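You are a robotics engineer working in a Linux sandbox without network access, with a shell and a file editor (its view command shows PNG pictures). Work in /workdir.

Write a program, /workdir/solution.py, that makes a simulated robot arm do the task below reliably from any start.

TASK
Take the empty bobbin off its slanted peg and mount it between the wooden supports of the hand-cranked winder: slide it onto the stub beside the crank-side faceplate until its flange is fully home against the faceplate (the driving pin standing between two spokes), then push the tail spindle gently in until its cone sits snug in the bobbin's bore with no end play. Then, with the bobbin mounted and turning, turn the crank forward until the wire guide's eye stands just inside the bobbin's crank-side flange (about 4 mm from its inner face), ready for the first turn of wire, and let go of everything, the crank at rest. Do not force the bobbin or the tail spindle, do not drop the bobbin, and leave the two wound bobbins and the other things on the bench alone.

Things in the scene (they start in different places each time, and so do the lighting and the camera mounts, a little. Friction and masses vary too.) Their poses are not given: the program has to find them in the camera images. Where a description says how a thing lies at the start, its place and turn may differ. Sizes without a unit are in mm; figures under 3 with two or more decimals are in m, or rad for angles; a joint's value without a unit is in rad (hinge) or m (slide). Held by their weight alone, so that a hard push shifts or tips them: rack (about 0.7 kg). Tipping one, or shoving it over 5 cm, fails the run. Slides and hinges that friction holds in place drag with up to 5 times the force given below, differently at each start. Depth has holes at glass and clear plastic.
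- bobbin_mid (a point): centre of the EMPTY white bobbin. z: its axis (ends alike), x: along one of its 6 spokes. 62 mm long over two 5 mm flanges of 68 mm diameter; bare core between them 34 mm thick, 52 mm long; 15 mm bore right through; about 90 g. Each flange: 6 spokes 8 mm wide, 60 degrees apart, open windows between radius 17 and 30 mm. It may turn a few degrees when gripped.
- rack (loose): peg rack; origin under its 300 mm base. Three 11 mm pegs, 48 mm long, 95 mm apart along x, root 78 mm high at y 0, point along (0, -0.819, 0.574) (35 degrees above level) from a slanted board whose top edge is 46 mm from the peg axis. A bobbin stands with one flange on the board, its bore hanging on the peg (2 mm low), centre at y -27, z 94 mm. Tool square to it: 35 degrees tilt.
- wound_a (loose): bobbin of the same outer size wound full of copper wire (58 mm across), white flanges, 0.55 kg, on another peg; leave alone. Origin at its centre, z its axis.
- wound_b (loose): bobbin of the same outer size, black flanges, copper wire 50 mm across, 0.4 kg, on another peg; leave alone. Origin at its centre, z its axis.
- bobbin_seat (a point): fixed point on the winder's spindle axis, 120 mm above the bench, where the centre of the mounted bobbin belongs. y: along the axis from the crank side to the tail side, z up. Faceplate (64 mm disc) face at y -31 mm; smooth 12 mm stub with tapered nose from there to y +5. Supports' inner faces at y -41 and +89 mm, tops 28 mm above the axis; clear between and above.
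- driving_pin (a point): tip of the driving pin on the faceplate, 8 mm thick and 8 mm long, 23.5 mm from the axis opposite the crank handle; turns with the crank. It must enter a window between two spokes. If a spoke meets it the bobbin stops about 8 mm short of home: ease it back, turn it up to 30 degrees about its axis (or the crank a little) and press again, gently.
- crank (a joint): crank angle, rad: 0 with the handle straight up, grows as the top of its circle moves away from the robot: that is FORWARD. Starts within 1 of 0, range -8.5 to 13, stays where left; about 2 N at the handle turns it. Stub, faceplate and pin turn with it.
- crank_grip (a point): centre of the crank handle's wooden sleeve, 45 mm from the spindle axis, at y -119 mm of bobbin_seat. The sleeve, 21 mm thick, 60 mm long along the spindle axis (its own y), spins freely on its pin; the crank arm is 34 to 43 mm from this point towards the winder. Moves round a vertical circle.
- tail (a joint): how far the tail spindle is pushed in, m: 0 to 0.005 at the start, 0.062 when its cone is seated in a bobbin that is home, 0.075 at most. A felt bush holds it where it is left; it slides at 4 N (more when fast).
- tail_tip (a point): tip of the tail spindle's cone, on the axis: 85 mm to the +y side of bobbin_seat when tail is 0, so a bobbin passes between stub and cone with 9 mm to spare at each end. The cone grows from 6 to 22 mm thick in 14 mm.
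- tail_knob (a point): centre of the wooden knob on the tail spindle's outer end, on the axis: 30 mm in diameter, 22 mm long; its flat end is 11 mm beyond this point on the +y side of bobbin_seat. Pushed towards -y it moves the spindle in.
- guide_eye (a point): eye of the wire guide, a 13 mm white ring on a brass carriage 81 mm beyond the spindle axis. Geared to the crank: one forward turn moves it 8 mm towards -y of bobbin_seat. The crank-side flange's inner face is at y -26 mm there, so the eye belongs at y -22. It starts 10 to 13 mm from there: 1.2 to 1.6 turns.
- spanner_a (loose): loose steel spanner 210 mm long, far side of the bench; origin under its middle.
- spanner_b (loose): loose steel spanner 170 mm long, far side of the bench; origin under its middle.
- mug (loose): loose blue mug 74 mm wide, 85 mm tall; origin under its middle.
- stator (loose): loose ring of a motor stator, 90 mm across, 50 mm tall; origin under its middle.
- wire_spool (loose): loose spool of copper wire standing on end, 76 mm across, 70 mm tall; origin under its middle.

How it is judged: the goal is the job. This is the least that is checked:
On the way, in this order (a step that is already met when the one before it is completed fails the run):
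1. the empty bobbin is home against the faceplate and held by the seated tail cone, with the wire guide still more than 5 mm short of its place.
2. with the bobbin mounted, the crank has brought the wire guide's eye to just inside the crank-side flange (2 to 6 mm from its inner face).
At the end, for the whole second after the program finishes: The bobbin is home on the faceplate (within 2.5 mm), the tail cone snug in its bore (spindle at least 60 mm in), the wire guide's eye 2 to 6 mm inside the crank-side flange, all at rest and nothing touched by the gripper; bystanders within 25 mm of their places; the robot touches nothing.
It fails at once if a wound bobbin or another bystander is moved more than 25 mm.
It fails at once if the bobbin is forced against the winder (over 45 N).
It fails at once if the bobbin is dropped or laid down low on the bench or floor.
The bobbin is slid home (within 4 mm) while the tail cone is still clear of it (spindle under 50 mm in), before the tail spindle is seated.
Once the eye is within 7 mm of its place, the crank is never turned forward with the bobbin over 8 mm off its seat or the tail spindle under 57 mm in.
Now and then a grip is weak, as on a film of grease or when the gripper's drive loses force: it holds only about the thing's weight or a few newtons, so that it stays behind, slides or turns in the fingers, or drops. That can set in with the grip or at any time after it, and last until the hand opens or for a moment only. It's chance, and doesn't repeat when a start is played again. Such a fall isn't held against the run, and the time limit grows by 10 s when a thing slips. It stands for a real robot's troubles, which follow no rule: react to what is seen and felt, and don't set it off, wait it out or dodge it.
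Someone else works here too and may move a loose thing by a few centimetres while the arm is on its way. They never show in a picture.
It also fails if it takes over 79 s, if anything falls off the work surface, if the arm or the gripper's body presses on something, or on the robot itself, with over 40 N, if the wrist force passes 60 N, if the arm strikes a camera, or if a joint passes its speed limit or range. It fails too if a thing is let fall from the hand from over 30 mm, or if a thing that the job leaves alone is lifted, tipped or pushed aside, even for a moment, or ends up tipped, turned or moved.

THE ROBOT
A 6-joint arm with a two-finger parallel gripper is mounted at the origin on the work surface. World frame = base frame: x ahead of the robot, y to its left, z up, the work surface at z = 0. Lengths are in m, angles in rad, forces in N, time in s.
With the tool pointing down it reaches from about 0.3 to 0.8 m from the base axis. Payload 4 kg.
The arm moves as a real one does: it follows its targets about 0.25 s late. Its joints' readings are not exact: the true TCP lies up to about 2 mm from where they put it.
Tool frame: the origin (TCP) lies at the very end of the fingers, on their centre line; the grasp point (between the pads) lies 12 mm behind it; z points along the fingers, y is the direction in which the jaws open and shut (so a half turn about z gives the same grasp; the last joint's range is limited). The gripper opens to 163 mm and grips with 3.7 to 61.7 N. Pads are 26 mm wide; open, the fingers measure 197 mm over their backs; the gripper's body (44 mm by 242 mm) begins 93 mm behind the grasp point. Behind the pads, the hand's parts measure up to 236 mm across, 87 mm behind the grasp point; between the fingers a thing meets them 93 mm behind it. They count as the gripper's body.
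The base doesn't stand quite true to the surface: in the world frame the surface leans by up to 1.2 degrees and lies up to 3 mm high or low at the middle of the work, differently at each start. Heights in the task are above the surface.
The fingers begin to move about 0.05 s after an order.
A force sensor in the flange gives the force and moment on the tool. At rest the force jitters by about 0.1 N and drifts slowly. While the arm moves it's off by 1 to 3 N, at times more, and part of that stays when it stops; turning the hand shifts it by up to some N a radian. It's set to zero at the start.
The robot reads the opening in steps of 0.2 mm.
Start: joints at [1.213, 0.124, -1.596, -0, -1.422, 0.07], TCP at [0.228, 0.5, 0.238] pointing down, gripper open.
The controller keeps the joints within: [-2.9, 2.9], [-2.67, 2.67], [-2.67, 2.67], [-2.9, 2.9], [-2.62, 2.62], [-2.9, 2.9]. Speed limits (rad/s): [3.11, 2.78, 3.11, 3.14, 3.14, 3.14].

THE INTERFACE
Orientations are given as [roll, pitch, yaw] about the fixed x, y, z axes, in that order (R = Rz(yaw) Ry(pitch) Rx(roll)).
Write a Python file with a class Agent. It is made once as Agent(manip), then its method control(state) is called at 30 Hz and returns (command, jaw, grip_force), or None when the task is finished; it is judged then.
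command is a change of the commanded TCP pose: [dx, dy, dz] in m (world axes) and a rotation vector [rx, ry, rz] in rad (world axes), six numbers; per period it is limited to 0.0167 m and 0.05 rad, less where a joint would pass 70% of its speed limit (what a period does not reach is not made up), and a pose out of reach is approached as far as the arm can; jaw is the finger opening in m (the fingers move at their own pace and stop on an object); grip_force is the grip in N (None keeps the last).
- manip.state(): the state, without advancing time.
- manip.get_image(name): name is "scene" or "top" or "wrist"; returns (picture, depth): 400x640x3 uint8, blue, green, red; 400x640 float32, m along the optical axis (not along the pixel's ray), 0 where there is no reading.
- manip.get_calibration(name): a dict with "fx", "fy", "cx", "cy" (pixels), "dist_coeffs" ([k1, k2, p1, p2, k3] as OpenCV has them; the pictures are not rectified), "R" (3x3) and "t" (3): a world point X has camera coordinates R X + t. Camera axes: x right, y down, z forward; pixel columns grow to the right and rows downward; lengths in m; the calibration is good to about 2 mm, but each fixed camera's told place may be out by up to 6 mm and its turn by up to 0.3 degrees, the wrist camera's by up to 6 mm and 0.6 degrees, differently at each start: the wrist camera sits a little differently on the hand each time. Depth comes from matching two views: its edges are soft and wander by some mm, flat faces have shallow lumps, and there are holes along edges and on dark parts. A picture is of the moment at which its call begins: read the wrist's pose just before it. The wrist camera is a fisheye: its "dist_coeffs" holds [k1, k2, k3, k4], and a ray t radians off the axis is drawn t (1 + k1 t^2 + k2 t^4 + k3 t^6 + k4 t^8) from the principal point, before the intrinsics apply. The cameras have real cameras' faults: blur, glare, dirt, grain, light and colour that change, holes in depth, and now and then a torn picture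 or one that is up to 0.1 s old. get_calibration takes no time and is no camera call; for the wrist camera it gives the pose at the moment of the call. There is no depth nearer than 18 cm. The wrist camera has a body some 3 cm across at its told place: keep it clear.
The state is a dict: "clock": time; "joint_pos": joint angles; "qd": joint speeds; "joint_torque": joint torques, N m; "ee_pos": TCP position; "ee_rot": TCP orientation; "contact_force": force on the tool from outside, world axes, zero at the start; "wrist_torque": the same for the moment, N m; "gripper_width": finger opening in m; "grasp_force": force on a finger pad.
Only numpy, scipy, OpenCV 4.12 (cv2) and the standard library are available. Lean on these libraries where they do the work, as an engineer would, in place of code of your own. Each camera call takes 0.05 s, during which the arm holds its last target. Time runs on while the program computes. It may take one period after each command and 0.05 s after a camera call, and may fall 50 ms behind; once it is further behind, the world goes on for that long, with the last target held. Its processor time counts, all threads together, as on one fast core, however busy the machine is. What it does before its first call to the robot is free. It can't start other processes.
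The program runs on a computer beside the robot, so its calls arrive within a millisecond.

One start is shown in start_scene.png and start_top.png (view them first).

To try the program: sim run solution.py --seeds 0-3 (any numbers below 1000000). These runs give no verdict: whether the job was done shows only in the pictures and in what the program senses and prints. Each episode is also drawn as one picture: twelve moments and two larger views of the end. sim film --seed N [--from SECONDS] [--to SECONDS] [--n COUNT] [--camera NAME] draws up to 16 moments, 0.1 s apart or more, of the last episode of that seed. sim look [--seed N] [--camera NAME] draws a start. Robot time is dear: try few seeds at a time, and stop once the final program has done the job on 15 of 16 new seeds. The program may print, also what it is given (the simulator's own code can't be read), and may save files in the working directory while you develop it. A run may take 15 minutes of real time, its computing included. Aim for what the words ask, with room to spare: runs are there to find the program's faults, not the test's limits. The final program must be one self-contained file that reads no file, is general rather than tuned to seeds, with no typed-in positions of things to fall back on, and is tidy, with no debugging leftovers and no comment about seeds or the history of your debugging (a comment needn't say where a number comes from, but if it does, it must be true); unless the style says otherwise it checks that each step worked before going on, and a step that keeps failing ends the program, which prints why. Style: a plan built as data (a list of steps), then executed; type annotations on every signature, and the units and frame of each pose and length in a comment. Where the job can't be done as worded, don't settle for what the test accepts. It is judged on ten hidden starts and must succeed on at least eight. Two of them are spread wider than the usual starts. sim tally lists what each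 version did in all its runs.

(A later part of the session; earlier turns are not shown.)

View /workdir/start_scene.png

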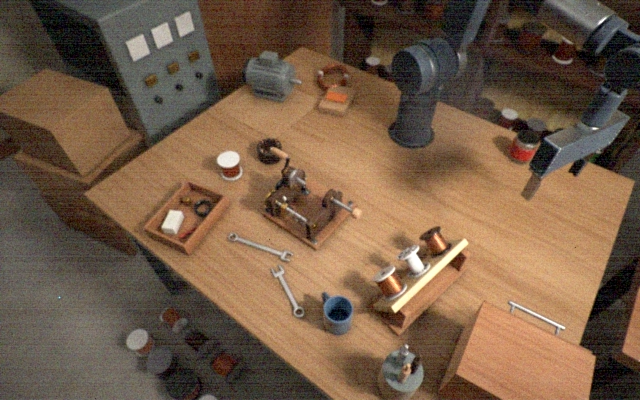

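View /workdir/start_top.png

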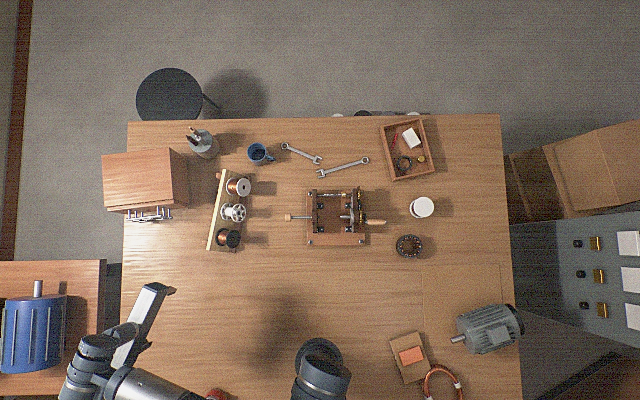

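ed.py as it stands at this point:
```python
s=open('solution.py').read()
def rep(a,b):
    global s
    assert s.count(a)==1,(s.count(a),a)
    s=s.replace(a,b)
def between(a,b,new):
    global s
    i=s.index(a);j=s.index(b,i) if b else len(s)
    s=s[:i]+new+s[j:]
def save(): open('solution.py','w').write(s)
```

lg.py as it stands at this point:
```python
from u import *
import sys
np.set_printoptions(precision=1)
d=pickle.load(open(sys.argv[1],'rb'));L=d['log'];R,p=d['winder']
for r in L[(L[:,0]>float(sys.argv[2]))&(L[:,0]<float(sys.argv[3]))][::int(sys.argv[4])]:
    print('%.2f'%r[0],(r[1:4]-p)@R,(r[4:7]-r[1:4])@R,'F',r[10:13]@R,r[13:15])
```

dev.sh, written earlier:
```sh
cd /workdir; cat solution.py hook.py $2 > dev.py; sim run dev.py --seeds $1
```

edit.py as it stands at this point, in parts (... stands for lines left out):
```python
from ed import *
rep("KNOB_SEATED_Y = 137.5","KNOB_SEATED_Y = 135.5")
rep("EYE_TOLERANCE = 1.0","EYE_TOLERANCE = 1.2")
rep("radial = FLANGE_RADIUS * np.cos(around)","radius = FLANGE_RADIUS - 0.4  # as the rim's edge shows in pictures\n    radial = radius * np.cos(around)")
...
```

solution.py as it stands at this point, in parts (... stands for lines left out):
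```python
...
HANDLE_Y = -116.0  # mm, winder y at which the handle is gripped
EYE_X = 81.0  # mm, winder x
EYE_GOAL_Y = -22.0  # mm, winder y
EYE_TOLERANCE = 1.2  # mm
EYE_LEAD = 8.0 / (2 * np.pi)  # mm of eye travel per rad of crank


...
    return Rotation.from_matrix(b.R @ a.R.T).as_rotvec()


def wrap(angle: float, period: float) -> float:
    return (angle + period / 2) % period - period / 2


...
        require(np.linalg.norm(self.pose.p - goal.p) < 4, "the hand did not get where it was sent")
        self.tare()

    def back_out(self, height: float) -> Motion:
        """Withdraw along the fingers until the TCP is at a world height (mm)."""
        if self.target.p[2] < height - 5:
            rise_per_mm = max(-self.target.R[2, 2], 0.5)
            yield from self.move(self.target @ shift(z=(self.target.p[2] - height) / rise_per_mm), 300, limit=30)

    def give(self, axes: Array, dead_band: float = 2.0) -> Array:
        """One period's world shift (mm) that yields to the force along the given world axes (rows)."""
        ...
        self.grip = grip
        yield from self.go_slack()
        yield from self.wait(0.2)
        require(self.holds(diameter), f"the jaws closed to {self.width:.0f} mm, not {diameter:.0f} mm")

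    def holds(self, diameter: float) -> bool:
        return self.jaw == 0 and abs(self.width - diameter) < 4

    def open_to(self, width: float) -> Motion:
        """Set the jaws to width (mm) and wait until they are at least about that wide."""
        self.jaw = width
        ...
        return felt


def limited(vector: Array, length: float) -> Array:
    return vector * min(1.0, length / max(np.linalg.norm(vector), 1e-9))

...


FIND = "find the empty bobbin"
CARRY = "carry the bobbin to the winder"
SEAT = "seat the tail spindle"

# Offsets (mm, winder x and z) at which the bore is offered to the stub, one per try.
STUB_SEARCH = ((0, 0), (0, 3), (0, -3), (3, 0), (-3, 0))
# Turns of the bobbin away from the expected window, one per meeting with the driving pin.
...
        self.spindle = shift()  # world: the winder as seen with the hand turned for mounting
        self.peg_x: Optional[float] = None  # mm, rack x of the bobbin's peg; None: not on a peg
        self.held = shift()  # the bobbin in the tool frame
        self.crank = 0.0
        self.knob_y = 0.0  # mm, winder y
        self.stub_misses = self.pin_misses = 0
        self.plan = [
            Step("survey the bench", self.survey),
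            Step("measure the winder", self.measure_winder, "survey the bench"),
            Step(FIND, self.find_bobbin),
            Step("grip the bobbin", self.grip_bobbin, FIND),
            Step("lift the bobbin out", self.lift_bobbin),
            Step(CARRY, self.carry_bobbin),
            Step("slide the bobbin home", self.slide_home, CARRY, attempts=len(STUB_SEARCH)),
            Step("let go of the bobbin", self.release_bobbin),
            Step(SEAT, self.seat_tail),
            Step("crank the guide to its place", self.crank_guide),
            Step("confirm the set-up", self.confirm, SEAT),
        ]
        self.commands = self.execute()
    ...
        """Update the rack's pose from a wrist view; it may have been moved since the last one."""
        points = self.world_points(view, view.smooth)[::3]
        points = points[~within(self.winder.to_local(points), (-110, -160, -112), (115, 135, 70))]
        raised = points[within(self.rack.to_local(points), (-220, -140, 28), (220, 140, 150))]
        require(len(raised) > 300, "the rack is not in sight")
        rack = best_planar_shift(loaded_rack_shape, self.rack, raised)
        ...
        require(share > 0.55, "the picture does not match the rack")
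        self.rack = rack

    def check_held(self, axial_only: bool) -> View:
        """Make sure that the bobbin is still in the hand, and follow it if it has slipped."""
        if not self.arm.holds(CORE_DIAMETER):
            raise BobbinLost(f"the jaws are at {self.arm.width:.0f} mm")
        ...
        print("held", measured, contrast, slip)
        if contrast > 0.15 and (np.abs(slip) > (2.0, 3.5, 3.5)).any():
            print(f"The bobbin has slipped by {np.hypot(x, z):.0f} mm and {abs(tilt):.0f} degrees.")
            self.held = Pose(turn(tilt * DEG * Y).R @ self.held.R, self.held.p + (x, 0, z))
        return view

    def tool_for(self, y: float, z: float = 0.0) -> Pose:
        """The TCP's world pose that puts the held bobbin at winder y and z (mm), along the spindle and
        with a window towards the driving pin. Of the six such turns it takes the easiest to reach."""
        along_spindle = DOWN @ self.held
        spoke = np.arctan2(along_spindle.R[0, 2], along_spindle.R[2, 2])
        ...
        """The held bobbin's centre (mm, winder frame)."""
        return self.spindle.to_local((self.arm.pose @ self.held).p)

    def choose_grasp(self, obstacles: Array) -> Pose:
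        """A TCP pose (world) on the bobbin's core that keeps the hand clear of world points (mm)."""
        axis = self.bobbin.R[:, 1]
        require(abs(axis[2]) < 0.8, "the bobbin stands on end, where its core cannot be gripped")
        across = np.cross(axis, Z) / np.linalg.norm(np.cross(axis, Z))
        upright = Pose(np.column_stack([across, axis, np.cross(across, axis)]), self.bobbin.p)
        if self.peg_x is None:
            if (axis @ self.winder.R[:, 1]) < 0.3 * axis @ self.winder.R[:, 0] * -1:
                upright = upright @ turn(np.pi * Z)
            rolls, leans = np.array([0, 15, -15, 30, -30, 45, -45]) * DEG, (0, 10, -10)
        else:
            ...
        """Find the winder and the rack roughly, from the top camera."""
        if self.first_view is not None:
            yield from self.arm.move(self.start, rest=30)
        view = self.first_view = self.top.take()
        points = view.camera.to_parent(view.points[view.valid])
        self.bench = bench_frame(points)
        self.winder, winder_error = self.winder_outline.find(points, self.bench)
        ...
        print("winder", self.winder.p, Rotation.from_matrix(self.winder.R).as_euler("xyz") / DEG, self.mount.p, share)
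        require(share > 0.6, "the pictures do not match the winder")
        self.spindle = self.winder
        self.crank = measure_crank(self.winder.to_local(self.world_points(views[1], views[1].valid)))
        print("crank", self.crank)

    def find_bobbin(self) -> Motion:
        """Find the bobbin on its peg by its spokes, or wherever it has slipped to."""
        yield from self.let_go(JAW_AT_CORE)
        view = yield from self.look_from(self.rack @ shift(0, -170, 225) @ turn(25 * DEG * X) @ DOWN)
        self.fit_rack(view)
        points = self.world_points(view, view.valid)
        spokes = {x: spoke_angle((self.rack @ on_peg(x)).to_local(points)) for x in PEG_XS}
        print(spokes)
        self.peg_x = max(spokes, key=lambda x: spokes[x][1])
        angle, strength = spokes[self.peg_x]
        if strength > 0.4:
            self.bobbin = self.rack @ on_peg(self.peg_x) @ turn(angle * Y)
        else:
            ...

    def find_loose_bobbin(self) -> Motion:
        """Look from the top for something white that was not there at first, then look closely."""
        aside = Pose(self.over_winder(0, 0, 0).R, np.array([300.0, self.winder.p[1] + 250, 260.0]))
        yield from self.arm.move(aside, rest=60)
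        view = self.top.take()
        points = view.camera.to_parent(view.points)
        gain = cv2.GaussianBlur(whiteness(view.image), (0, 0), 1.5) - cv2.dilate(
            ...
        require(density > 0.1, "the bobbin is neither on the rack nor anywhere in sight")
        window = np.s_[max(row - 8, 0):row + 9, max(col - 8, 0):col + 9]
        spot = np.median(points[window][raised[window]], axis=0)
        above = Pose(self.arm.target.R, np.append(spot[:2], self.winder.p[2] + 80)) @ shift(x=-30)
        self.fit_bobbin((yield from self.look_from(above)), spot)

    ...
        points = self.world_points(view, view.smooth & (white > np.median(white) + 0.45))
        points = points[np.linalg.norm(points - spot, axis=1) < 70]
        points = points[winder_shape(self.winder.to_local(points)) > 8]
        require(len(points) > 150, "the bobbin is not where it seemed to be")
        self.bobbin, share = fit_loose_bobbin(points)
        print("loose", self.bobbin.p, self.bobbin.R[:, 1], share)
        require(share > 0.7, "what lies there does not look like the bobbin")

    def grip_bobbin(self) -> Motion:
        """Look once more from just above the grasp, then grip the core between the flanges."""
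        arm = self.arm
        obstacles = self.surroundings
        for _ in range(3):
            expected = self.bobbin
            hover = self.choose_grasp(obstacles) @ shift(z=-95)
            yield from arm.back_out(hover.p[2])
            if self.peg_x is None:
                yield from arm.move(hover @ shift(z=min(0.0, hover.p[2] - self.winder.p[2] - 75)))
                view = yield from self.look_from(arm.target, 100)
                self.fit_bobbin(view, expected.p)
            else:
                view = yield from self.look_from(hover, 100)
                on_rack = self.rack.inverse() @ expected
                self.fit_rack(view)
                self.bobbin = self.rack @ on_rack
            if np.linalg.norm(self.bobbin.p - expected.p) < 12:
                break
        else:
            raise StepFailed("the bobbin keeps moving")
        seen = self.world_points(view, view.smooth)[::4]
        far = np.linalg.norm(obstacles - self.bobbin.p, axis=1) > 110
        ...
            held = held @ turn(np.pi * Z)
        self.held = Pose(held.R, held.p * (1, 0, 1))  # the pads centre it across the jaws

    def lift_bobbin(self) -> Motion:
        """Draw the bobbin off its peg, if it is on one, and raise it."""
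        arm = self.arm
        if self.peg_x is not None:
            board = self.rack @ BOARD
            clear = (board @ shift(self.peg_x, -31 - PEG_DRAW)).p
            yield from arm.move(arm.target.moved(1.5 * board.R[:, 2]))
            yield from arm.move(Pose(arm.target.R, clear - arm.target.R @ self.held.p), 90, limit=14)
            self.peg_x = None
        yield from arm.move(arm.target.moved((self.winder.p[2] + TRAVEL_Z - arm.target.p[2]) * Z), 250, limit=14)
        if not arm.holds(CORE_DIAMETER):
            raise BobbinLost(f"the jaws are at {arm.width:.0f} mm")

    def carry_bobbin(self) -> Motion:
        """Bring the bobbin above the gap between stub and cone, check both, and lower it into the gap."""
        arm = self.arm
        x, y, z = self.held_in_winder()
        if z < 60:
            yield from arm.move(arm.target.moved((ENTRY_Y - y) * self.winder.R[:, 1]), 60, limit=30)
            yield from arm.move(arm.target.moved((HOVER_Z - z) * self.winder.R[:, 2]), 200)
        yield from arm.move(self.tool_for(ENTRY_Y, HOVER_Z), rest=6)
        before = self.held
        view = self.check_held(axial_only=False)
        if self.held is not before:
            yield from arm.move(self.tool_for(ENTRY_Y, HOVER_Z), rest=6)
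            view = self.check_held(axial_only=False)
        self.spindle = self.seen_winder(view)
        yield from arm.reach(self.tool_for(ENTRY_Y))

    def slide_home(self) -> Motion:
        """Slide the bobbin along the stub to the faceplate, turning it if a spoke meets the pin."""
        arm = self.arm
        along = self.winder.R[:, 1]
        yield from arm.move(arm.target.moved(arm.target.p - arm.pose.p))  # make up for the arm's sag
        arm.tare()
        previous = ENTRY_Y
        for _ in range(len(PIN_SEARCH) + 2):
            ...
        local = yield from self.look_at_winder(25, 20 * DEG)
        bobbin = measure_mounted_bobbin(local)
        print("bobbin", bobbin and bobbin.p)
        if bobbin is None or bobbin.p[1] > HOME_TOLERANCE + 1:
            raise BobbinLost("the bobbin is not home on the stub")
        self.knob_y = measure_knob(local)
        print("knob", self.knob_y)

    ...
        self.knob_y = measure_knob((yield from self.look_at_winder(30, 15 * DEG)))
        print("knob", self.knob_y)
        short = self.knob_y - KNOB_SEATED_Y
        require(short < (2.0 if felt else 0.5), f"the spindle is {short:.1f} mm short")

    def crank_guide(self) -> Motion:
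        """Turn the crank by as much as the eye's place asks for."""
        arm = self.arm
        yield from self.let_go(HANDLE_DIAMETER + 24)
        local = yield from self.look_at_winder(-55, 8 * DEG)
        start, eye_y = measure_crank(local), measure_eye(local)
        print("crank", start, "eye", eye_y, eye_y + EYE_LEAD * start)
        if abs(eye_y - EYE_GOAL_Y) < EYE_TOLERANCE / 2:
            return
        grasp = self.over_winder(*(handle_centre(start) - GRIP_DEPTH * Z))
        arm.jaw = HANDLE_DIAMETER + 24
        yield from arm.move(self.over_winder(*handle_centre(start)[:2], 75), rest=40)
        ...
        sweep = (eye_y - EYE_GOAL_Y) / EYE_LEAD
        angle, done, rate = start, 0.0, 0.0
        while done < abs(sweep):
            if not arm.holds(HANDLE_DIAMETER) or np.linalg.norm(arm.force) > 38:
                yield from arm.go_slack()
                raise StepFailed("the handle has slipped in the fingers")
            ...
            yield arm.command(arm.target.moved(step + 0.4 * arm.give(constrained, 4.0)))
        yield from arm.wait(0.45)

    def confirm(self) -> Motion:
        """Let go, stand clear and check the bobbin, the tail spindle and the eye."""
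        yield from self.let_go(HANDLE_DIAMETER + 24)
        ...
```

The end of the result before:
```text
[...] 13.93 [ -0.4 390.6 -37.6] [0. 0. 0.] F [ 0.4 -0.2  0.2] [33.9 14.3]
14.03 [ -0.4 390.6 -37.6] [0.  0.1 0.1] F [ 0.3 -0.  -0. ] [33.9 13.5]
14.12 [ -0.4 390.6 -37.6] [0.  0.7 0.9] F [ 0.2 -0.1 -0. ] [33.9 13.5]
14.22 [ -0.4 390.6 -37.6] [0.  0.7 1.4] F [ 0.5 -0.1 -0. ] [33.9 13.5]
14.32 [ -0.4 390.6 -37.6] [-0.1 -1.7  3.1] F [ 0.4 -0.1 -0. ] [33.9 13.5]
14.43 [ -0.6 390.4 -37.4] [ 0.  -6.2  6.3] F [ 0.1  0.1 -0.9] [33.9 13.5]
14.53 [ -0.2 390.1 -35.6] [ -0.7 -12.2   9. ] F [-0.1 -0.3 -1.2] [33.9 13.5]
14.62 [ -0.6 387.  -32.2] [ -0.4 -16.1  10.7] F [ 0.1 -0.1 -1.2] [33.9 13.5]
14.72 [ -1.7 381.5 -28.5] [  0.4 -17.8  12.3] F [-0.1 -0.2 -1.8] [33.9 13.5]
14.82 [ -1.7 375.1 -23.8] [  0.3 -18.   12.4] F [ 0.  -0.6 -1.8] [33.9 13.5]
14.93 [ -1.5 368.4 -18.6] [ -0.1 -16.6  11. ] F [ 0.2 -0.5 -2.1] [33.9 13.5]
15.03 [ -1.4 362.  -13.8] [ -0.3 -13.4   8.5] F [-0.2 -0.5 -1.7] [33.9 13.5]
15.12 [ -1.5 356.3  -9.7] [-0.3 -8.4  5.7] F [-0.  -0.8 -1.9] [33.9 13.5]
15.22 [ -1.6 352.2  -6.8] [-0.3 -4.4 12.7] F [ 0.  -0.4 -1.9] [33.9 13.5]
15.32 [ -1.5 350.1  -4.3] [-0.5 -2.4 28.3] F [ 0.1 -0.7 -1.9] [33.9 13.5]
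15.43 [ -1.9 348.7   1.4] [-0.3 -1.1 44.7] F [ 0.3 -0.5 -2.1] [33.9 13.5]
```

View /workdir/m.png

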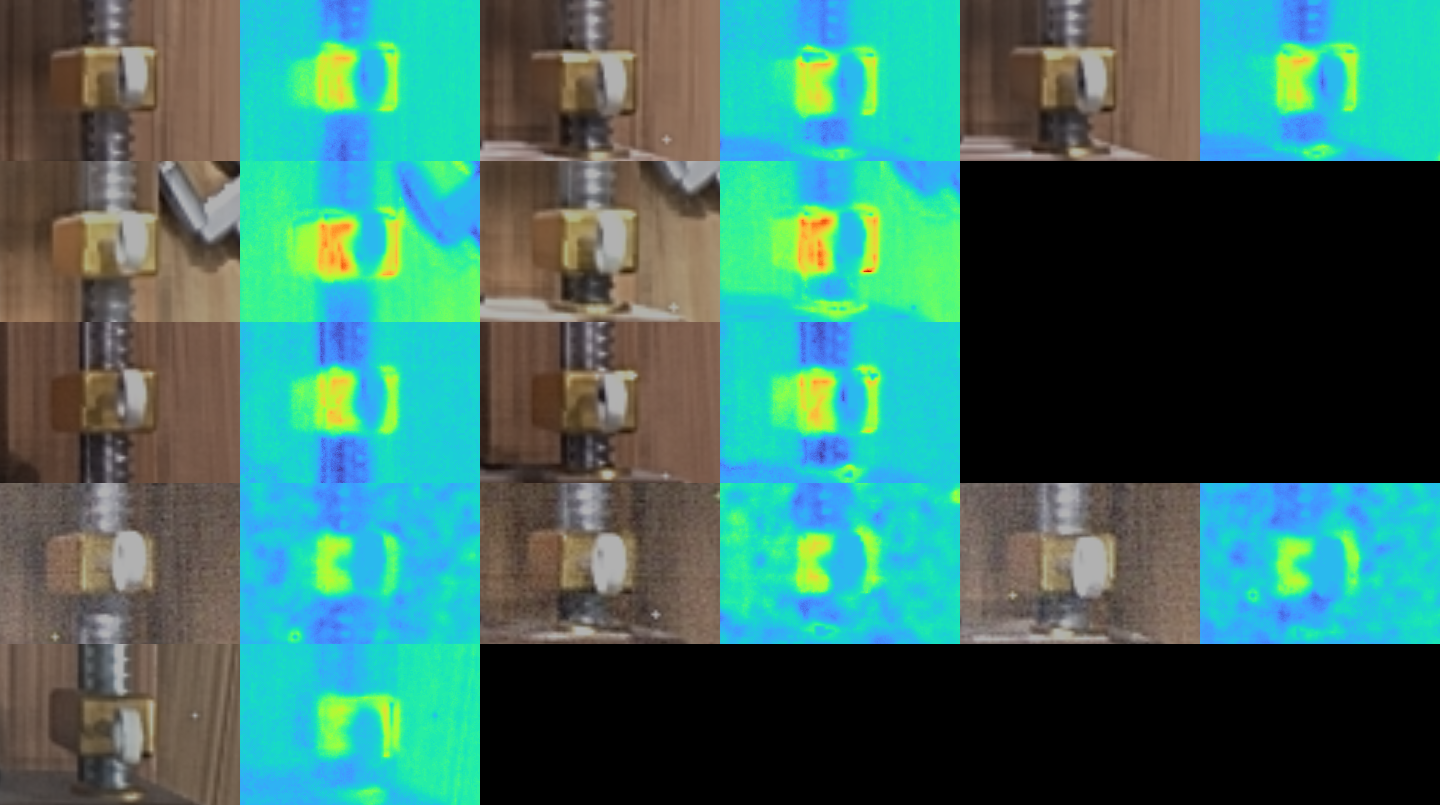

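```bash
cd /workdir; cat > edit.py <<'E'
from ed import *
rep("EYE_TOLERANCE = 1.2  # mm","EYE_TOLERANCE = 0.9  # mm")
rep("EYE_LEAD = 8.0 / (2 * np.pi)  # mm of eye travel per rad of crank","EYE_PITCH = 8.0  # mm of eye travel per turn of the crank\nEYE_LEAD = EYE_PITCH / (2 * np.pi)  # mm per rad")
rep("        yield from arm.move(arm.target.moved(arm.target.p - arm.pose.p))  # make up for the arm's sag\n","")
between("    def back_out","    def give",'''    def back_out(self, height: float) -> Motion:
        """Withdraw along the fingers until the TCP is at a world height (mm)."""
        if self.target.p[2] < height - 5:
            yield from self.move(backed_to(self.target, height), 300, limit=30)

''')
rep("def limited(",'''def backed_to(tool: Pose, height: float) -> Pose:
    """A world TCP pose drawn back along its fingers until it is at least at a world height (mm)."""
    return tool @ shift(z=min(0.0, (height - tool.p[2]) / tool.R[2, 2]))


def limited(''')
rep('''not {diameter:.0f} mm")
''','''not {diameter:.0f} mm")
        require(self.grips_firmly(), f"the pads press with only {self.pad_force:.0f} N")

    def grips_firmly(self) -> bool:
        return self.pad_force > 0.6 * self.grip
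''')
rep("if not arm.holds(HANDLE_DIAMETER) or np.linalg.norm(arm.force) > 38:","if not (arm.holds(HANDLE_DIAMETER) and arm.grips_firmly()) or np.linalg.norm(arm.force) > 38:")
rep('''            self.held = Pose(turn(tilt * DEG * Y).R @ self.held.R, self.held.p + (x, 0, z))
        return view
''','''            self.held = Pose(turn(tilt * DEG * Y).R @ self.held.R, self.held.p + (x, 0, z))
            return view, True
        if contrast > 0.15:
            self.held = self.held.moved(x * X)  # the picture is at its most exact along the axis
        return view, False
''')
rep('''    def check_held(self, axial_only: bool) -> View:
        """Make sure that the bobbin is still in the hand, and follow it if it has slipped."""''','''    def check_held(self, axial_only: bool) -> tuple[View, bool]:
        """Make sure that the bobbin is still in the hand, and follow it if it has slipped. Return the
        wrist view and whether it had."""''')
between("        yield from arm.move(self.tool_for(ENTRY_Y, HOVER_Z), rest=6)\n        before","        yield from arm.reach(self.tool_for",'''        for _ in range(3):
            yield from arm.move(self.tool_for(ENTRY_Y, HOVER_Z), rest=6)
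            view, slipped = self.check_held(axial_only=False)
            if not slipped:
                break
        across = self.winder.to_local(self.seen_winder(view).p) * (1, 0, 1)  # this view says little about y
        self.spindle = self.winder @ shift(*across)
''')
between("    def lift_bobbin","    def carry_bobbin",'''    def lift_bobbin(self) -> Motion:
        """Draw the bobbin off its peg, if it is on one, and raise it."""
        arm = self.arm
        if self.peg_x is not None:
            board = self.rack @ BOARD
            yield from arm.move(arm.target.moved(1.5 * board.R[:, 2]))  # so that the bore no longer hangs on the peg
            for _ in range(3):
                drawn = -31 - board.to_local((arm.target @ self.held).p)[1]
                yield from arm.move(arm.target.moved((drawn - PEG_DRAW) * board.R[:, 1]), 90, limit=14, rest=30)
                _, slipped = self.check_held(axial_only=True)
                if not slipped:
                    break
            self.peg_x = None
            yield from arm.move(arm.target.moved((self.winder.p[2] + TRAVEL_Z - arm.target.p[2]) * Z), 250, limit=14)
        elif not self.held_on_spindle():
            yield from arm.move(backed_to(arm.target, self.winder.p[2] + TRAVEL_Z), 200, limit=14)
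        if not arm.holds(CORE_DIAMETER):
            raise BobbinLost(f"the jaws are at {arm.width:.0f} mm")

''')
rep('''        if z < 60:
            yield from arm.move(arm.target.moved((ENTRY_Y - y) * self.winder.R[:, 1]), 60, limit=30)
''','''        if self.held_on_spindle():
            yield from arm.move(arm.target.moved((ENTRY_Y - y) * self.winder.R[:, 1]), 60, limit=30, rest=20)
        if z < HOVER_Z - 20:
''')
rep("x, y, z = self.held_in_winder()","_, y, z = self.held_in_winder()")
rep("    def choose_grasp",'''    def held_on_spindle(self) -> bool:
        return bool(within(self.held_in_winder(), (-10, -10, -10), (10, ENTRY_Y + 10, 10)))

    def read_guide(self, local: Array) -> float:
        """Read the crank's angle and return the eye's winder y (mm), from points in the winder frame
        (mm). The two are geared together, so every earlier reading helps to steady this one."""
        self.crank = measure_crank(local)
        eye_y = measure_eye(local)
        self.gearing.append(eye_y + EYE_LEAD * self.crank)
        print("crank", self.crank, "eye", eye_y, np.array(self.gearing))
        return eye_y + float(np.median(wrap(np.array(self.gearing) - self.gearing[-1], EYE_PITCH)))

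    def choose_grasp''')
rep("def wrap(angle: float, period: float) -> float:\n    return (angle + period / 2) % period - period / 2",'def wrap(value: Any, period: float) -> Any:\n    """A number or array reduced to within half a period of zero."""\n    return (value + period / 2) % period - period / 2')
rep("        self.crank = 0.0\n","        self.crank = 0.0  # rad, within one turn\n        self.gearing: list[float] = []  # mm, winder y of the eye at crank 0, one per reading, up to whole turns\n")
rep('''        self.crank = measure_crank(self.winder.to_local(self.world_points(views[1], views[1].valid)))
        print("crank", self.crank)
''','''        self.read_guide(self.winder.to_local(self.world_points(views[1], views[1].valid)))
''')
rep('''            if (axis @ self.winder.R[:, 1]) < 0.3 * axis @ self.winder.R[:, 0] * -1:
''','''            if axis[:2] @ (turn(60 * DEG * Z).R @ self.bobbin.p)[:2] < 0:  # keeps the last joint in its range
''')
between("        aside = Pose(","        view = self.top.take()\n        points = view.camera.to_parent(view.points)","        yield from self.arm.move(self.start, rest=100)\n")
rep("above = Pose(self.arm.target.R, np.append(spot[:2], self.winder.p[2] + 80)) @ shift(x=-30)","above = Pose(DOWN.R, np.append(spot[:2], self.winder.p[2] + TRAVEL_Z)) @ shift(x=-20)")
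rep('''            yield from arm.back_out(hover.p[2])
            if self.peg_x is None:
                yield from arm.move(hover @ shift(z=min(0.0, hover.p[2] - self.winder.p[2] - 75)))
                view = yield from self.look_from(arm.target, 100)
''','''            if self.peg_x is None:
                view = yield from self.look_from(backed_to(hover, self.winder.p[2] + TRAVEL_Z), 120)
''')
rep('''        if bobbin is None or bobbin.p[1] > HOME_TOLERANCE + 1:
            raise BobbinLost("the bobbin is not home on the stub")
''','''        if bobbin is None:
            raise BobbinLost("the bobbin is not on the stub")
        self.bobbin = self.winder @ bobbin
        require(bobbin.p[1] < HOME_TOLERANCE, f"the bobbin is {bobbin.p[1]:.0f} mm short of home")
''')
rep('''Step("grip the bobbin", self.grip_bobbin, FIND)''','''Step(GRIP, self.grip_bobbin)''')
rep('''self.release_bobbin),''','''self.release_bobbin, GRIP),''')
rep('CARRY = "carry','GRIP = "grip the bobbin"\nCARRY = "carry')
rep('''        arm = self.arm
        obstacles = self.surroundings
''','''        arm = self.arm
        obstacles = self.surroundings
        if arm.jaw == 0:
            yield from arm.open_to(JAW_AT_CORE)
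        yield from arm.back_out(self.bobbin.p[2] + 60)
''')
rep('''        raised = points[within(self.rack.to_local(points), (-220''','''        raised = points[within(self.rack.to_local(points), (-220''')
rep('''        for _ in range(3):
            expected = self.bobbin
''','''        for _ in range(3):
            expected = self.bobbin
''')
rep('''        require(len(points) > 150, "the bobbin is not where it seemed to be")
''','''        if len(points) < 150:
            raise BobbinLost("the bobbin is not where it seemed to be")
''')
rep('''        require(share > 0.7, "what lies there does not look like the bobbin")
''','''        if share < 0.7:
            raise BobbinLost("what lies there does not look like the bobbin")
''')
rep('''                self.fit_rack(view)
                self.bobbin = self.rack @ on_rack
''','''                self.fit_rack(view)
                self.bobbin = self.rack @ on_rack
                core = self.bobbin.to_local(self.world_points(view, view.smooth))
                core = core[within(core, (-30, -20, -30), (30, 10, 30))]
                if inlier_share(bobbin_shape(core)) < 0.7:
                    raise BobbinLost("the bare core is not on its peg")
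''')
rep('''        local = yield from self.look_at_winder(-55, 8 * DEG)
        start, eye_y = measure_crank(local), measure_eye(local)
        print("crank", start, "eye", eye_y, eye_y + EYE_LEAD * start)
        if abs(eye_y - EYE_GOAL_Y) < EYE_TOLERANCE / 2:
            return
''','''        eye_y = self.read_guide((yield from self.look_at_winder(-55, 8 * DEG)))
        start = self.crank
        if abs(eye_y - EYE_GOAL_Y) < EYE_TOLERANCE:
            return
''')
between("    def confirm",None,'''    def check_guide(self) -> Motion:
        """Let go of the crank and check the eye's place."""
        yield from self.let_go(HANDLE_DIAMETER + 24)
        eye_y = self.read_guide((yield from self.look_at_winder(-55, 8 * DEG)))
        print(f"The eye is {eye_y - EYE_GOAL_Y + 4:.1f} mm inside the flange.")
        require(abs(eye_y - EYE_GOAL_Y) < EYE_TOLERANCE, "the eye is not in its place")

    def check_mounting(self) -> Motion:
        """Stand clear and check that the bobbin is still home and the tail spindle still seated."""
        local = yield from self.look_at_winder(20, 15 * DEG)
        bobbin, self.knob_y = measure_mounted_bobbin(local), measure_knob(local)
        print("final", bobbin and bobbin.p, self.knob_y)
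        require(bobbin is not None and bobbin.p[1] < HOME_TOLERANCE, "the bobbin is not home")
        require(self.knob_y < KNOB_SEATED_Y + 1.5, "the tail spindle is not seated")
''')
rep('''            Step("crank the guide to its place", self.crank_guide),
            Step("confirm the set-up", self.confirm, SEAT),''','''            Step(CRANK, self.crank_guide),
            Step("check the guide", self.check_guide, CRANK),
            Step("check the mounting", self.check_mounting, SEAT),''')
rep('SEAT = "seat the tail spindle"\n','SEAT = "seat the tail spindle"\nCRANK = "crank the guide to its place"\n')
rep("KNOB_SEATED_Y = 135.5","KNOB_SEATED_Y = 135.0")
rep("short < (2.0 if felt else 0.5)","short < (1.5 if felt else 0.5)")
save()
E
python3 edit.py; python3 lg.py old/r_538_-81.pkl 13.5 24 15 | awk '{print $1,$(NF-1),$NF}' | tr '\n' ';'; time bash dev.sh 10-17 > o1.txt; grep -v "done:\|offset\|grasp\|rack \[\|{-95" o1.txt
```

```text
13.52 0. ];14.02 8. ];14.52 [33.6 24.6];15.02 [33.6 24.6];15.52 [33.6 24.6];16.02 [33.6 24.6];16.52 [33.6 24.6];17.02 [33.6 24.6];17.52 [33.6 24.6];18.07 [33.6 24.6];18.57 [33.6 24.6];19.07 [33.6 24.6];19.62 [33.6 24.6];20.12 [33.6 24.6];20.62 [33.6 24.6];21.12 [33.6 24.6];21.62 [33.6 24.6];22.12 [33.6 24.6];22.62 [33.6 24.6];23.12 [33.6 24.6];23.62 [33.6 24.6];seed 10: ran (51.73 s, 0.29 s of it while the program computed)
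  peaks (forces smoothed over 0.04 s; joint_speed as a share of its limit): {'wrist_N': 21.95, 'joint_speed': 0.49}
  printed:
    survey [ 549.01 -188.37  121.9 ] 25.393657684326172 [492.47 212.52   5.65] 13.536325454711914
    /workdir/data/r_549_-188.pkl
    winder [ 544.86 -187.05  121.28] [ 0.35  0.78 -0.95] [ 2.8  -3.87 -2.52] 0.9593333333333334
    crank -0.6579339037979648 eye -9.62146015778561 [-10.46]
    held [  0.93 -14.77  -0.06] 0.3025288597056389 [0.91 0.   0.  ]
    held [  1.49 -15.87   0.41] 0.3200047156064777 [ 0.56 -1.11  0.46]
    push 42.427969271771964 43.09263412265125 8.167176332370707 0.0 True
    held [  1.09 -14.77  -0.06] 0.3171239363619079 [-0.41  0.    0.  ]
    stopped at [-0.06  0.23  0.22] [ 0.88 -0.01 -0.47]
    bobbin [ 0.   -0.19 -1.83]
    knob 196.1455271453801
    push 61.09974346225536 61.1455271453801 18.693228909073415 12.224964319286467 True
    knob 134.6769393739695
    crank -0.6550288531699568 eye -9.788331872182496 [-10.46 -10.62]
    crank 2.624402683102325 eye -21.397447070212532 [-10.46 -10.62 -18.06]
    The eye is 4.2 mm inside the flange.
    final [ 0.   -0.23 -0.48] 135.12699200595378
    q range [-0.57 -0.03 -1.83 -0.52 -1.81 -2.14] [ 1.21  0.71 -1.05  0.44 -1.14  0.07]
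seed 11: ran (61.47 s, 0.15 s of it while the program computed)
  peaks (forces smoothed over 0.04 s; joint_speed as a share of its limit): {'wrist_N': 19.68, 'joint_speed': 0.6}
  printed:
    survey [ 561.94 -161.6   114.11] 22.355985641479492 [547.5 302.5  -9.4] 15.587087631225586
    /workdir/data/r_562_-162.pkl
    winder [ 565.31 -157.67  118.58] [-0.4  -0.51 -7.65] [-1.45 -5.05 -0.63] 0.95
    crank 0.818196984239417 eye -11.265329463269762 [-10.22]
    held [  1.6  -15.28  -0.04] 0.24021585730052342 [1.64 0.   0.  ]
    held [  1.57 -14.59   0.25] 0.3232962375440559 [-0.03  0.69  0.29]
    push 42.80612117942371 43.138841940267895 6.959374341449641 0.0 True
    held [  1.78 -15.28  -0.04] 0.3162505152946795 [0.21 0.   0.  ]
    stopped at [0.01 0.51 0.27] [-1.06  0.15  0.79]
    bobbin [ 0.    0.58 -2.31]
    knob 195.42122370853122
    push 61.535626972921065 60.421223708531215 18.167124381341754 11.33216643895167 True
    knob 134.6498051806158
    crank 0.8150750595164448 eye -11.514900851856982 [-10.22 -10.48]
    crank 2.7998462510392357 eye -20.650589839201317 [-10.22 -10.48 -17.09]
    The eye is 4.2 mm inside the flange.
    final [ 0.    3.12 -0.68] 134.1546546240006
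     49.7 s  failed to check the mounting: the bobbin is not home
    crank 2.801604153224026 eye -20.713745601760696 [-10.22 -10.48 -17.09 -17.15]
    crank 2.7998855029032717 eye -20.99788152411189 [-10.22 -10.48 -17.09 -17.15 -17.43]
    The eye is 5.0 mm inside the flange.
     51.4 s  failed to check the guide: the eye is not in its place
    crank 2.8002430997263232 eye -20.968696281314045 [-10.22 -10.48 -17.09 -17.15 -17.43 -17.4 ]
    crank -2.677860703613556 eye -21.883148002381326 [-10.22 -10.48 -17.09 -17.15 -17.43 -17.4  -25.29]
    The eye is 4.0 mm inside the flange.
    final [ 0.    0.98 -0.79] 134.18075754626426
    q range [-0.54 -0.33 -2.09 -0.5  -2.03 -2.01] [ 1.21  1.03 -0.66  0.47 -0.88  0.07]
seed 12: ran (50.4 s, 0.17 s of it while the program computed)
  peaks (forces smoothed over 0.04 s; joint_speed as a share of its limit): {'wrist_N': 17.03, 'joint_speed': 0.62}
  printed:
    survey [525.81  48.28 115.1 ] 23.192039489746094 [542.47 362.52  -6.68] 14.633530616760254
    /workdir/data/r_526_48.pkl
    winder [521.73  44.35 120.22] [-0.52 -0.87 -5.09] [-1.18  0.05  5.5 ] 0.9606666666666667
    crank -0.7255118803751244 eye -9.971257015846989 [-10.9]
    held [  0.55 -15.09  -0.06] 0.2027286704464695 [0.57 0.   0.  ]
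    held [  1.16 -15.19   0.67] 0.35884497249671105 [ 0.61 -0.1   0.72]
    push 43.19413086153994 43.30019113583143 7.180351006024015 0.0 True
    held [  1.15 -15.09  -0.06] 0.3555826696691568 [-0.01  0.    0.  ]
    stopped at [0.01 0.09 0.26] [-1.08  0.08 -1.63]
    bobbin [ 0.   -0.31 -2.04]
    knob 194.7193916314684
    push 59.57443190266328 59.7193916314684 15.044995344254302 8.450292714388233 True
    knob 135.15683379466884
    crank -0.741416775319789 eye -10.149127228256265 [-10.9  -11.09]
    crank 2.394508046739285 eye -21.511427468132702 [-10.9  -11.09 -18.46]
    The eye is 4.1 mm inside the flange.
    final [ 0.   -0.21 -0.45] 134.75719929974142
    q range [-0.23 -0.22 -2.01 -0.41 -1.76 -1.77] [ 1.21  0.68 -1.21  0.49 -1.04  0.47]
seed 13: ran (65.95 s, 0.2 s of it while the program computed)
  peaks (forces smoothed over 0.04 s; joint_speed as a share of its limit): {'wrist_N': 31.15, 'joint_speed': 0.59}
  printed:
    survey [583.14   6.98 121.93] 23.48426628112793 [597.49 312.5    3.19] 14.08341121673584
    /workdir/data/r_583_7.pkl
    winder [574.84   2.81 120.74] [ 0.24  0.61 -3.8 ] [-2.87 -2.59  3.66] 0.9493333333333334
    crank -0.39093654084574414 eye -10.350902780644201 [-10.85]
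    held [  0.8  -14.66  -0.09] 0.32956070016844863 [0.9 0.  0. ]
    held [  5.18 -10.33  -0.99] 0.38913331426930187 [ 4.37  4.33 -0.91]
    The bobbin has slipped by 6 mm and 1 degrees.
    held [  5.18 -10.33  -0.99] 0.40515886079336677 [0. 0. 0.]
    push 35.06769544968455 43.26142319627531 6.6819329916205525 0.0 True
    held [  5.23 -10.33  -0.99] 0.3679742835789909 [0.05 0.   0.  ]
    stopped at [0.18 8.15 0.99] [-0.81  0.05 -0.17]
    A spoke has met the driving pin 8 mm short of home; turning the bobbin.
     22.8 s  failed to slide the bobbin home: the hand met something with over 20 N
     23.0 s  failed to carry the bobbin to the winder: the hand met something with over 30 N
    held [  5.16 -10.42  -0.88] 0.4408002276445708 [-0.07 -0.1   0.12]
    push 35.46556982335913 42.98952379382805 6.232979376852012 0.0 True
    held [  5.16 -10.33  -0.99] 0.3980307220473633 [0. 0. 0.]
    stopped at [0.18 7.33 0.94] [ 0.14 -0.01 -0.48]
    A spoke has met the driving pin 7 mm short of home; turning the bobbin.
     30.1 s  failed to slide the bobbin home: the hand met something with over 20 N
     30.3 s  failed to carry the bobbin to the winder: the hand met something with over 30 N
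    held [  5.19 -10.93  -1.15] 0.46484904107501157 [ 0.03 -0.6  -0.16]
    push 42.78740806769059 43.194849195167315 8.446092064072902 0.0 True
    held [  5.16 -10.33  -0.99] 0.3984638299405158 [-0.03  0.    0.  ]
    stopped at [0.17 0.36 0.89] [-0.83  0.06 -0.84]
    bobbin [ 0.   -0.17 -1.82]
    knob 191.3187436696321
    push 56.240955721378576 56.31874366963211 18.792363391307077 12.493283478271712 True
    knob 134.81003099628177
    crank -0.8559846517316775 eye -9.796408966347741 [-10.85 -10.89]
    crank 2.4952582014253424 eye -21.822720651858315 [-10.85 -10.89 -18.65]
    The eye is 4.0 mm inside the flange.
    final [ 0.   -0.1  -0.18] 135.50503541202715
    q range [-0.28 -0.09 -2.06 -0.44 -2.07 -1.84] [ 1.21  1.15 -0.45  0.49 -0.72  0.24]
seed 14: ran (54.64 s, 0.09 s of it while the program computed)
  peaks (forces smoothed over 0.04 s; joint_speed as a share of its limit): {'wrist_N': 21.29, 'joint_speed': 0.62}
  printed:
    survey [ 501.6  -161.44  122.13] 26.89822006225586 [612.49 307.51  -1.14] 12.65226936340332
    /workdir/data/r_502_-161.pkl
    winder [ 501.01 -159.49  120.83] [-0.52 -0.53  5.78] [-2.83 -4.16  0.89] 0.9513333333333334
    crank 0.6527112515207227 eye -11.192789590180716 [-10.36]
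     14.5 s  failed to grip the bobbin: the pads press with only 5 N
    held [  0.72 -15.18  -0.04] 0.33298910651859887 [0.77 0.   0.  ]
    held [  1.44 -15.98   0.68] 0.29779872486586795 [ 0.72 -0.8   0.72]
    push 42.381741112212154 42.920671531238355 7.763773873545612 0.0 True
    held [  1.17 -15.18  -0.04] 0.278495122131932 [-0.28  0.    0.  ]
    stopped at [-0.17  0.21 -0.15] [1.12 0.13 1.49]
    bobbin [ 0.    0.19 -1.88]
    knob 193.49469712305935
    push 58.958000626996615 58.49469712305935 19.03227368044776 12.73833449409403 True
    knob 135.00988985876762
    crank 0.6514680047329636 eye -11.877987255145731 [-10.36 -11.05]
    crank 2.493201033849076 eye -21.629924141127276 [-10.36 -11.05 -18.46]
    The eye is 4.4 mm inside the flange.
    final [ 0.   -0.49 -0.08] 134.8679212768057
    q range [-0.54 -0.31 -2.2  -0.55 -1.98 -2.26] [ 1.21  0.97 -0.75  0.45 -0.74  0.07]
seed 15: ran (51.89 s, 0.26 s of it while the program computed)
  peaks (forces smoothed over 0.04 s; joint_speed as a share of its limit): {'wrist_N': 21.85, 'joint_speed': 0.56}
  printed:
    survey [572.34 -74.06 116.88] 22.510169982910156 [407.5  367.47   2.42] 16.216371536254883
    /workdir/data/r_572_-74.pkl
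    winder [570.07 -75.88 116.98] [ 0.86 -0.21 -7.26] [4.13 0.06 4.98] 0.9566666666666667
    crank -0.925397782678166 eye -9.680418781173175 [-10.86]
    held [  0.04 -14.46  -0.12] 0.15442408298879393 [0.08 0.   0.  ]
    held [  1.23 -15.25   0.48] 0.333109251742631 [ 1.19 -0.78  0.59]
    push 43.14809262406073 43.51533251877043 8.615711662240326 0.0 True
    held [  0.95 -14.46  -0.12] 0.32551063933069163 [-0.28  0.    0.  ]
    stopped at [0.15 0.06 0.94] [-1.63  0.24 -2.34]
    bobbin [ 0.    0.17 -1.92]
    knob 195.58942856427586
    push 60.869199940583236 60.58942856427586 16.164994425858513 9.51883616835523 True
    knob 135.04076017139988
    crank -0.9272084865134661 eye -9.770090274297775 [-10.86 -10.95]
    crank 2.411572499246182 eye -21.255455930657387 [-10.86 -10.95 -18.18]
    The eye is 4.1 mm inside the flange.
    final [ 0.   2.8 -0.3] 135.11958758223784
    q range [-0.42 -0.2  -1.95 -0.45 -1.7  -1.91] [ 1.21  0.45 -1.44  0.48 -1.09  0.14]
seed 16: ran (49.25 s, 0.18 s of it while the program computed)
  peaks (forces smoothed over 0.04 s; joint_speed as a share of its limit): {'wrist_N': 19.14, 'joint_speed': 0.55}
  printed:
    survey [ 462.74 -131.18  124.98] 26.251075744628906 [487.5  247.48   0.76] 14.369527816772461
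    /workdir/data/r_463_-131.pkl
    winder [ 463.75 -125.61  124.24] [-0.53  0.07 -2.36] [ 0.66 -4.63  2.89] 0.9533333333333334
    crank 0.9209900865332038 eye -11.908061425084128 [-10.74]
    held [  0.4  -14.66  -0.06] 0.2445963606868933 [0.28 0.   0.  ]
    held [  1.12 -15.88   0.58] 0.3709242604237516 [ 0.72 -1.22  0.63]
    push 42.51834027555587 43.03940097102431 7.627831711881961 0.0 True
    held [  0.81 -14.66  -0.06] 0.3282247769442523 [-0.31  0.    0.  ]
    stopped at [0.04 0.16 0.2 ] [0.15 0.   1.11]
    bobbin [ 0.   -0.09 -1.77]
    knob 194.30624662664314
    push 59.59210681824084 59.306246626643144 12.777438269722971 5.36669074856451 True
    knob 135.31498639249514
    crank 0.9257614067191577 eye -12.534697678741498 [-10.74 -11.36]
    crank 2.2772471261741902 eye -21.86987989174856 [-10.74 -11.36 -18.97]
    The eye is 4.1 mm inside the flange.
    final [ 0.   -0.04 -0.19] 135.7532640522465
    q range [-0.57 -0.35 -2.09 -0.56 -1.6  -2.11] [ 1.21  0.7  -1.21  0.42 -1.02  0.07]
seed 17: ran (50.55 s, 0.15 s of it while the program computed)
  peaks (forces smoothed over 0.04 s; joint_speed as a share of its limit): {'wrist_N': 18.37, 'joint_speed': 0.55}
  printed:
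    survey [ 462.28 -129.05  113.4 ] 26.41031837463379 [512.49 372.46  -0.02] 13.995894432067871
    /workdir/data/r_462_-129.pkl
    winder [ 464.9  -130.6   119.22] [ 0.88 -0.22 -2.18] [0.42 1.49 6.63] 0.9553333333333334
    crank 0.27463521413570163 eye -11.34086485309498 [-10.99]
    held [  0.93 -15.07  -0.06] 0.26979524577224145 [0.94 0.   0.  ]
    held [  1.31 -15.98   0.12] 0.34573924733700945 [ 0.38 -0.91  0.18]
    push 42.34941250480938 42.477750182468704 7.904953118427929 0.0 True
    held [  1.08 -15.07  -0.06] 0.347200191985729 [-0.23  0.    0.  ]
    stopped at [ 0.07 -0.13  0.11] [-1.73  0.03  2.16]
    bobbin [ 0.    0.24 -2.02]
    knob 194.63054544716553
    push 60.20437449923347 59.63054544716553 16.667394381286602 9.584566330815242 True
    knob 134.9734896092379
    crank 0.27608064840076024 eye -10.874201628462433 [-10.99 -10.52]
    crank 2.4900801214809394 eye -21.227745377336603 [-10.99 -10.52 -18.06]
    The eye is 4.3 mm inside the flange.
    final [ 0.   -0.05 -0.38] 134.98843488762378
    q range [-0.58 -0.34 -2.1  -0.48 -1.72 -2.13] [ 1.21  0.58 -1.32  0.46 -1.06  0.07]
seed 10 drawn, picture: /workdir/pics/film_18_10.png
seed 11 drawn, picture: /workdir/pics/film_18_11.png
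seed 12 drawn, picture: /workdir/pics/film_18_12.png
seed 13 drawn, picture: /workdir/pics/film_18_13.png
seed 14 drawn, picture: /workdir/pics/film_18_14.png
seed 15 drawn, picture: /workdir/pics/film_18_15.png
seed 16 drawn, picture: /workdir/pics/film_18_16.png
seed 17 drawn, picture: /workdir/pics/film_18_17.png
8 run

real	10m49.761s
user	0m0.090s
sys	0m0.039s
```

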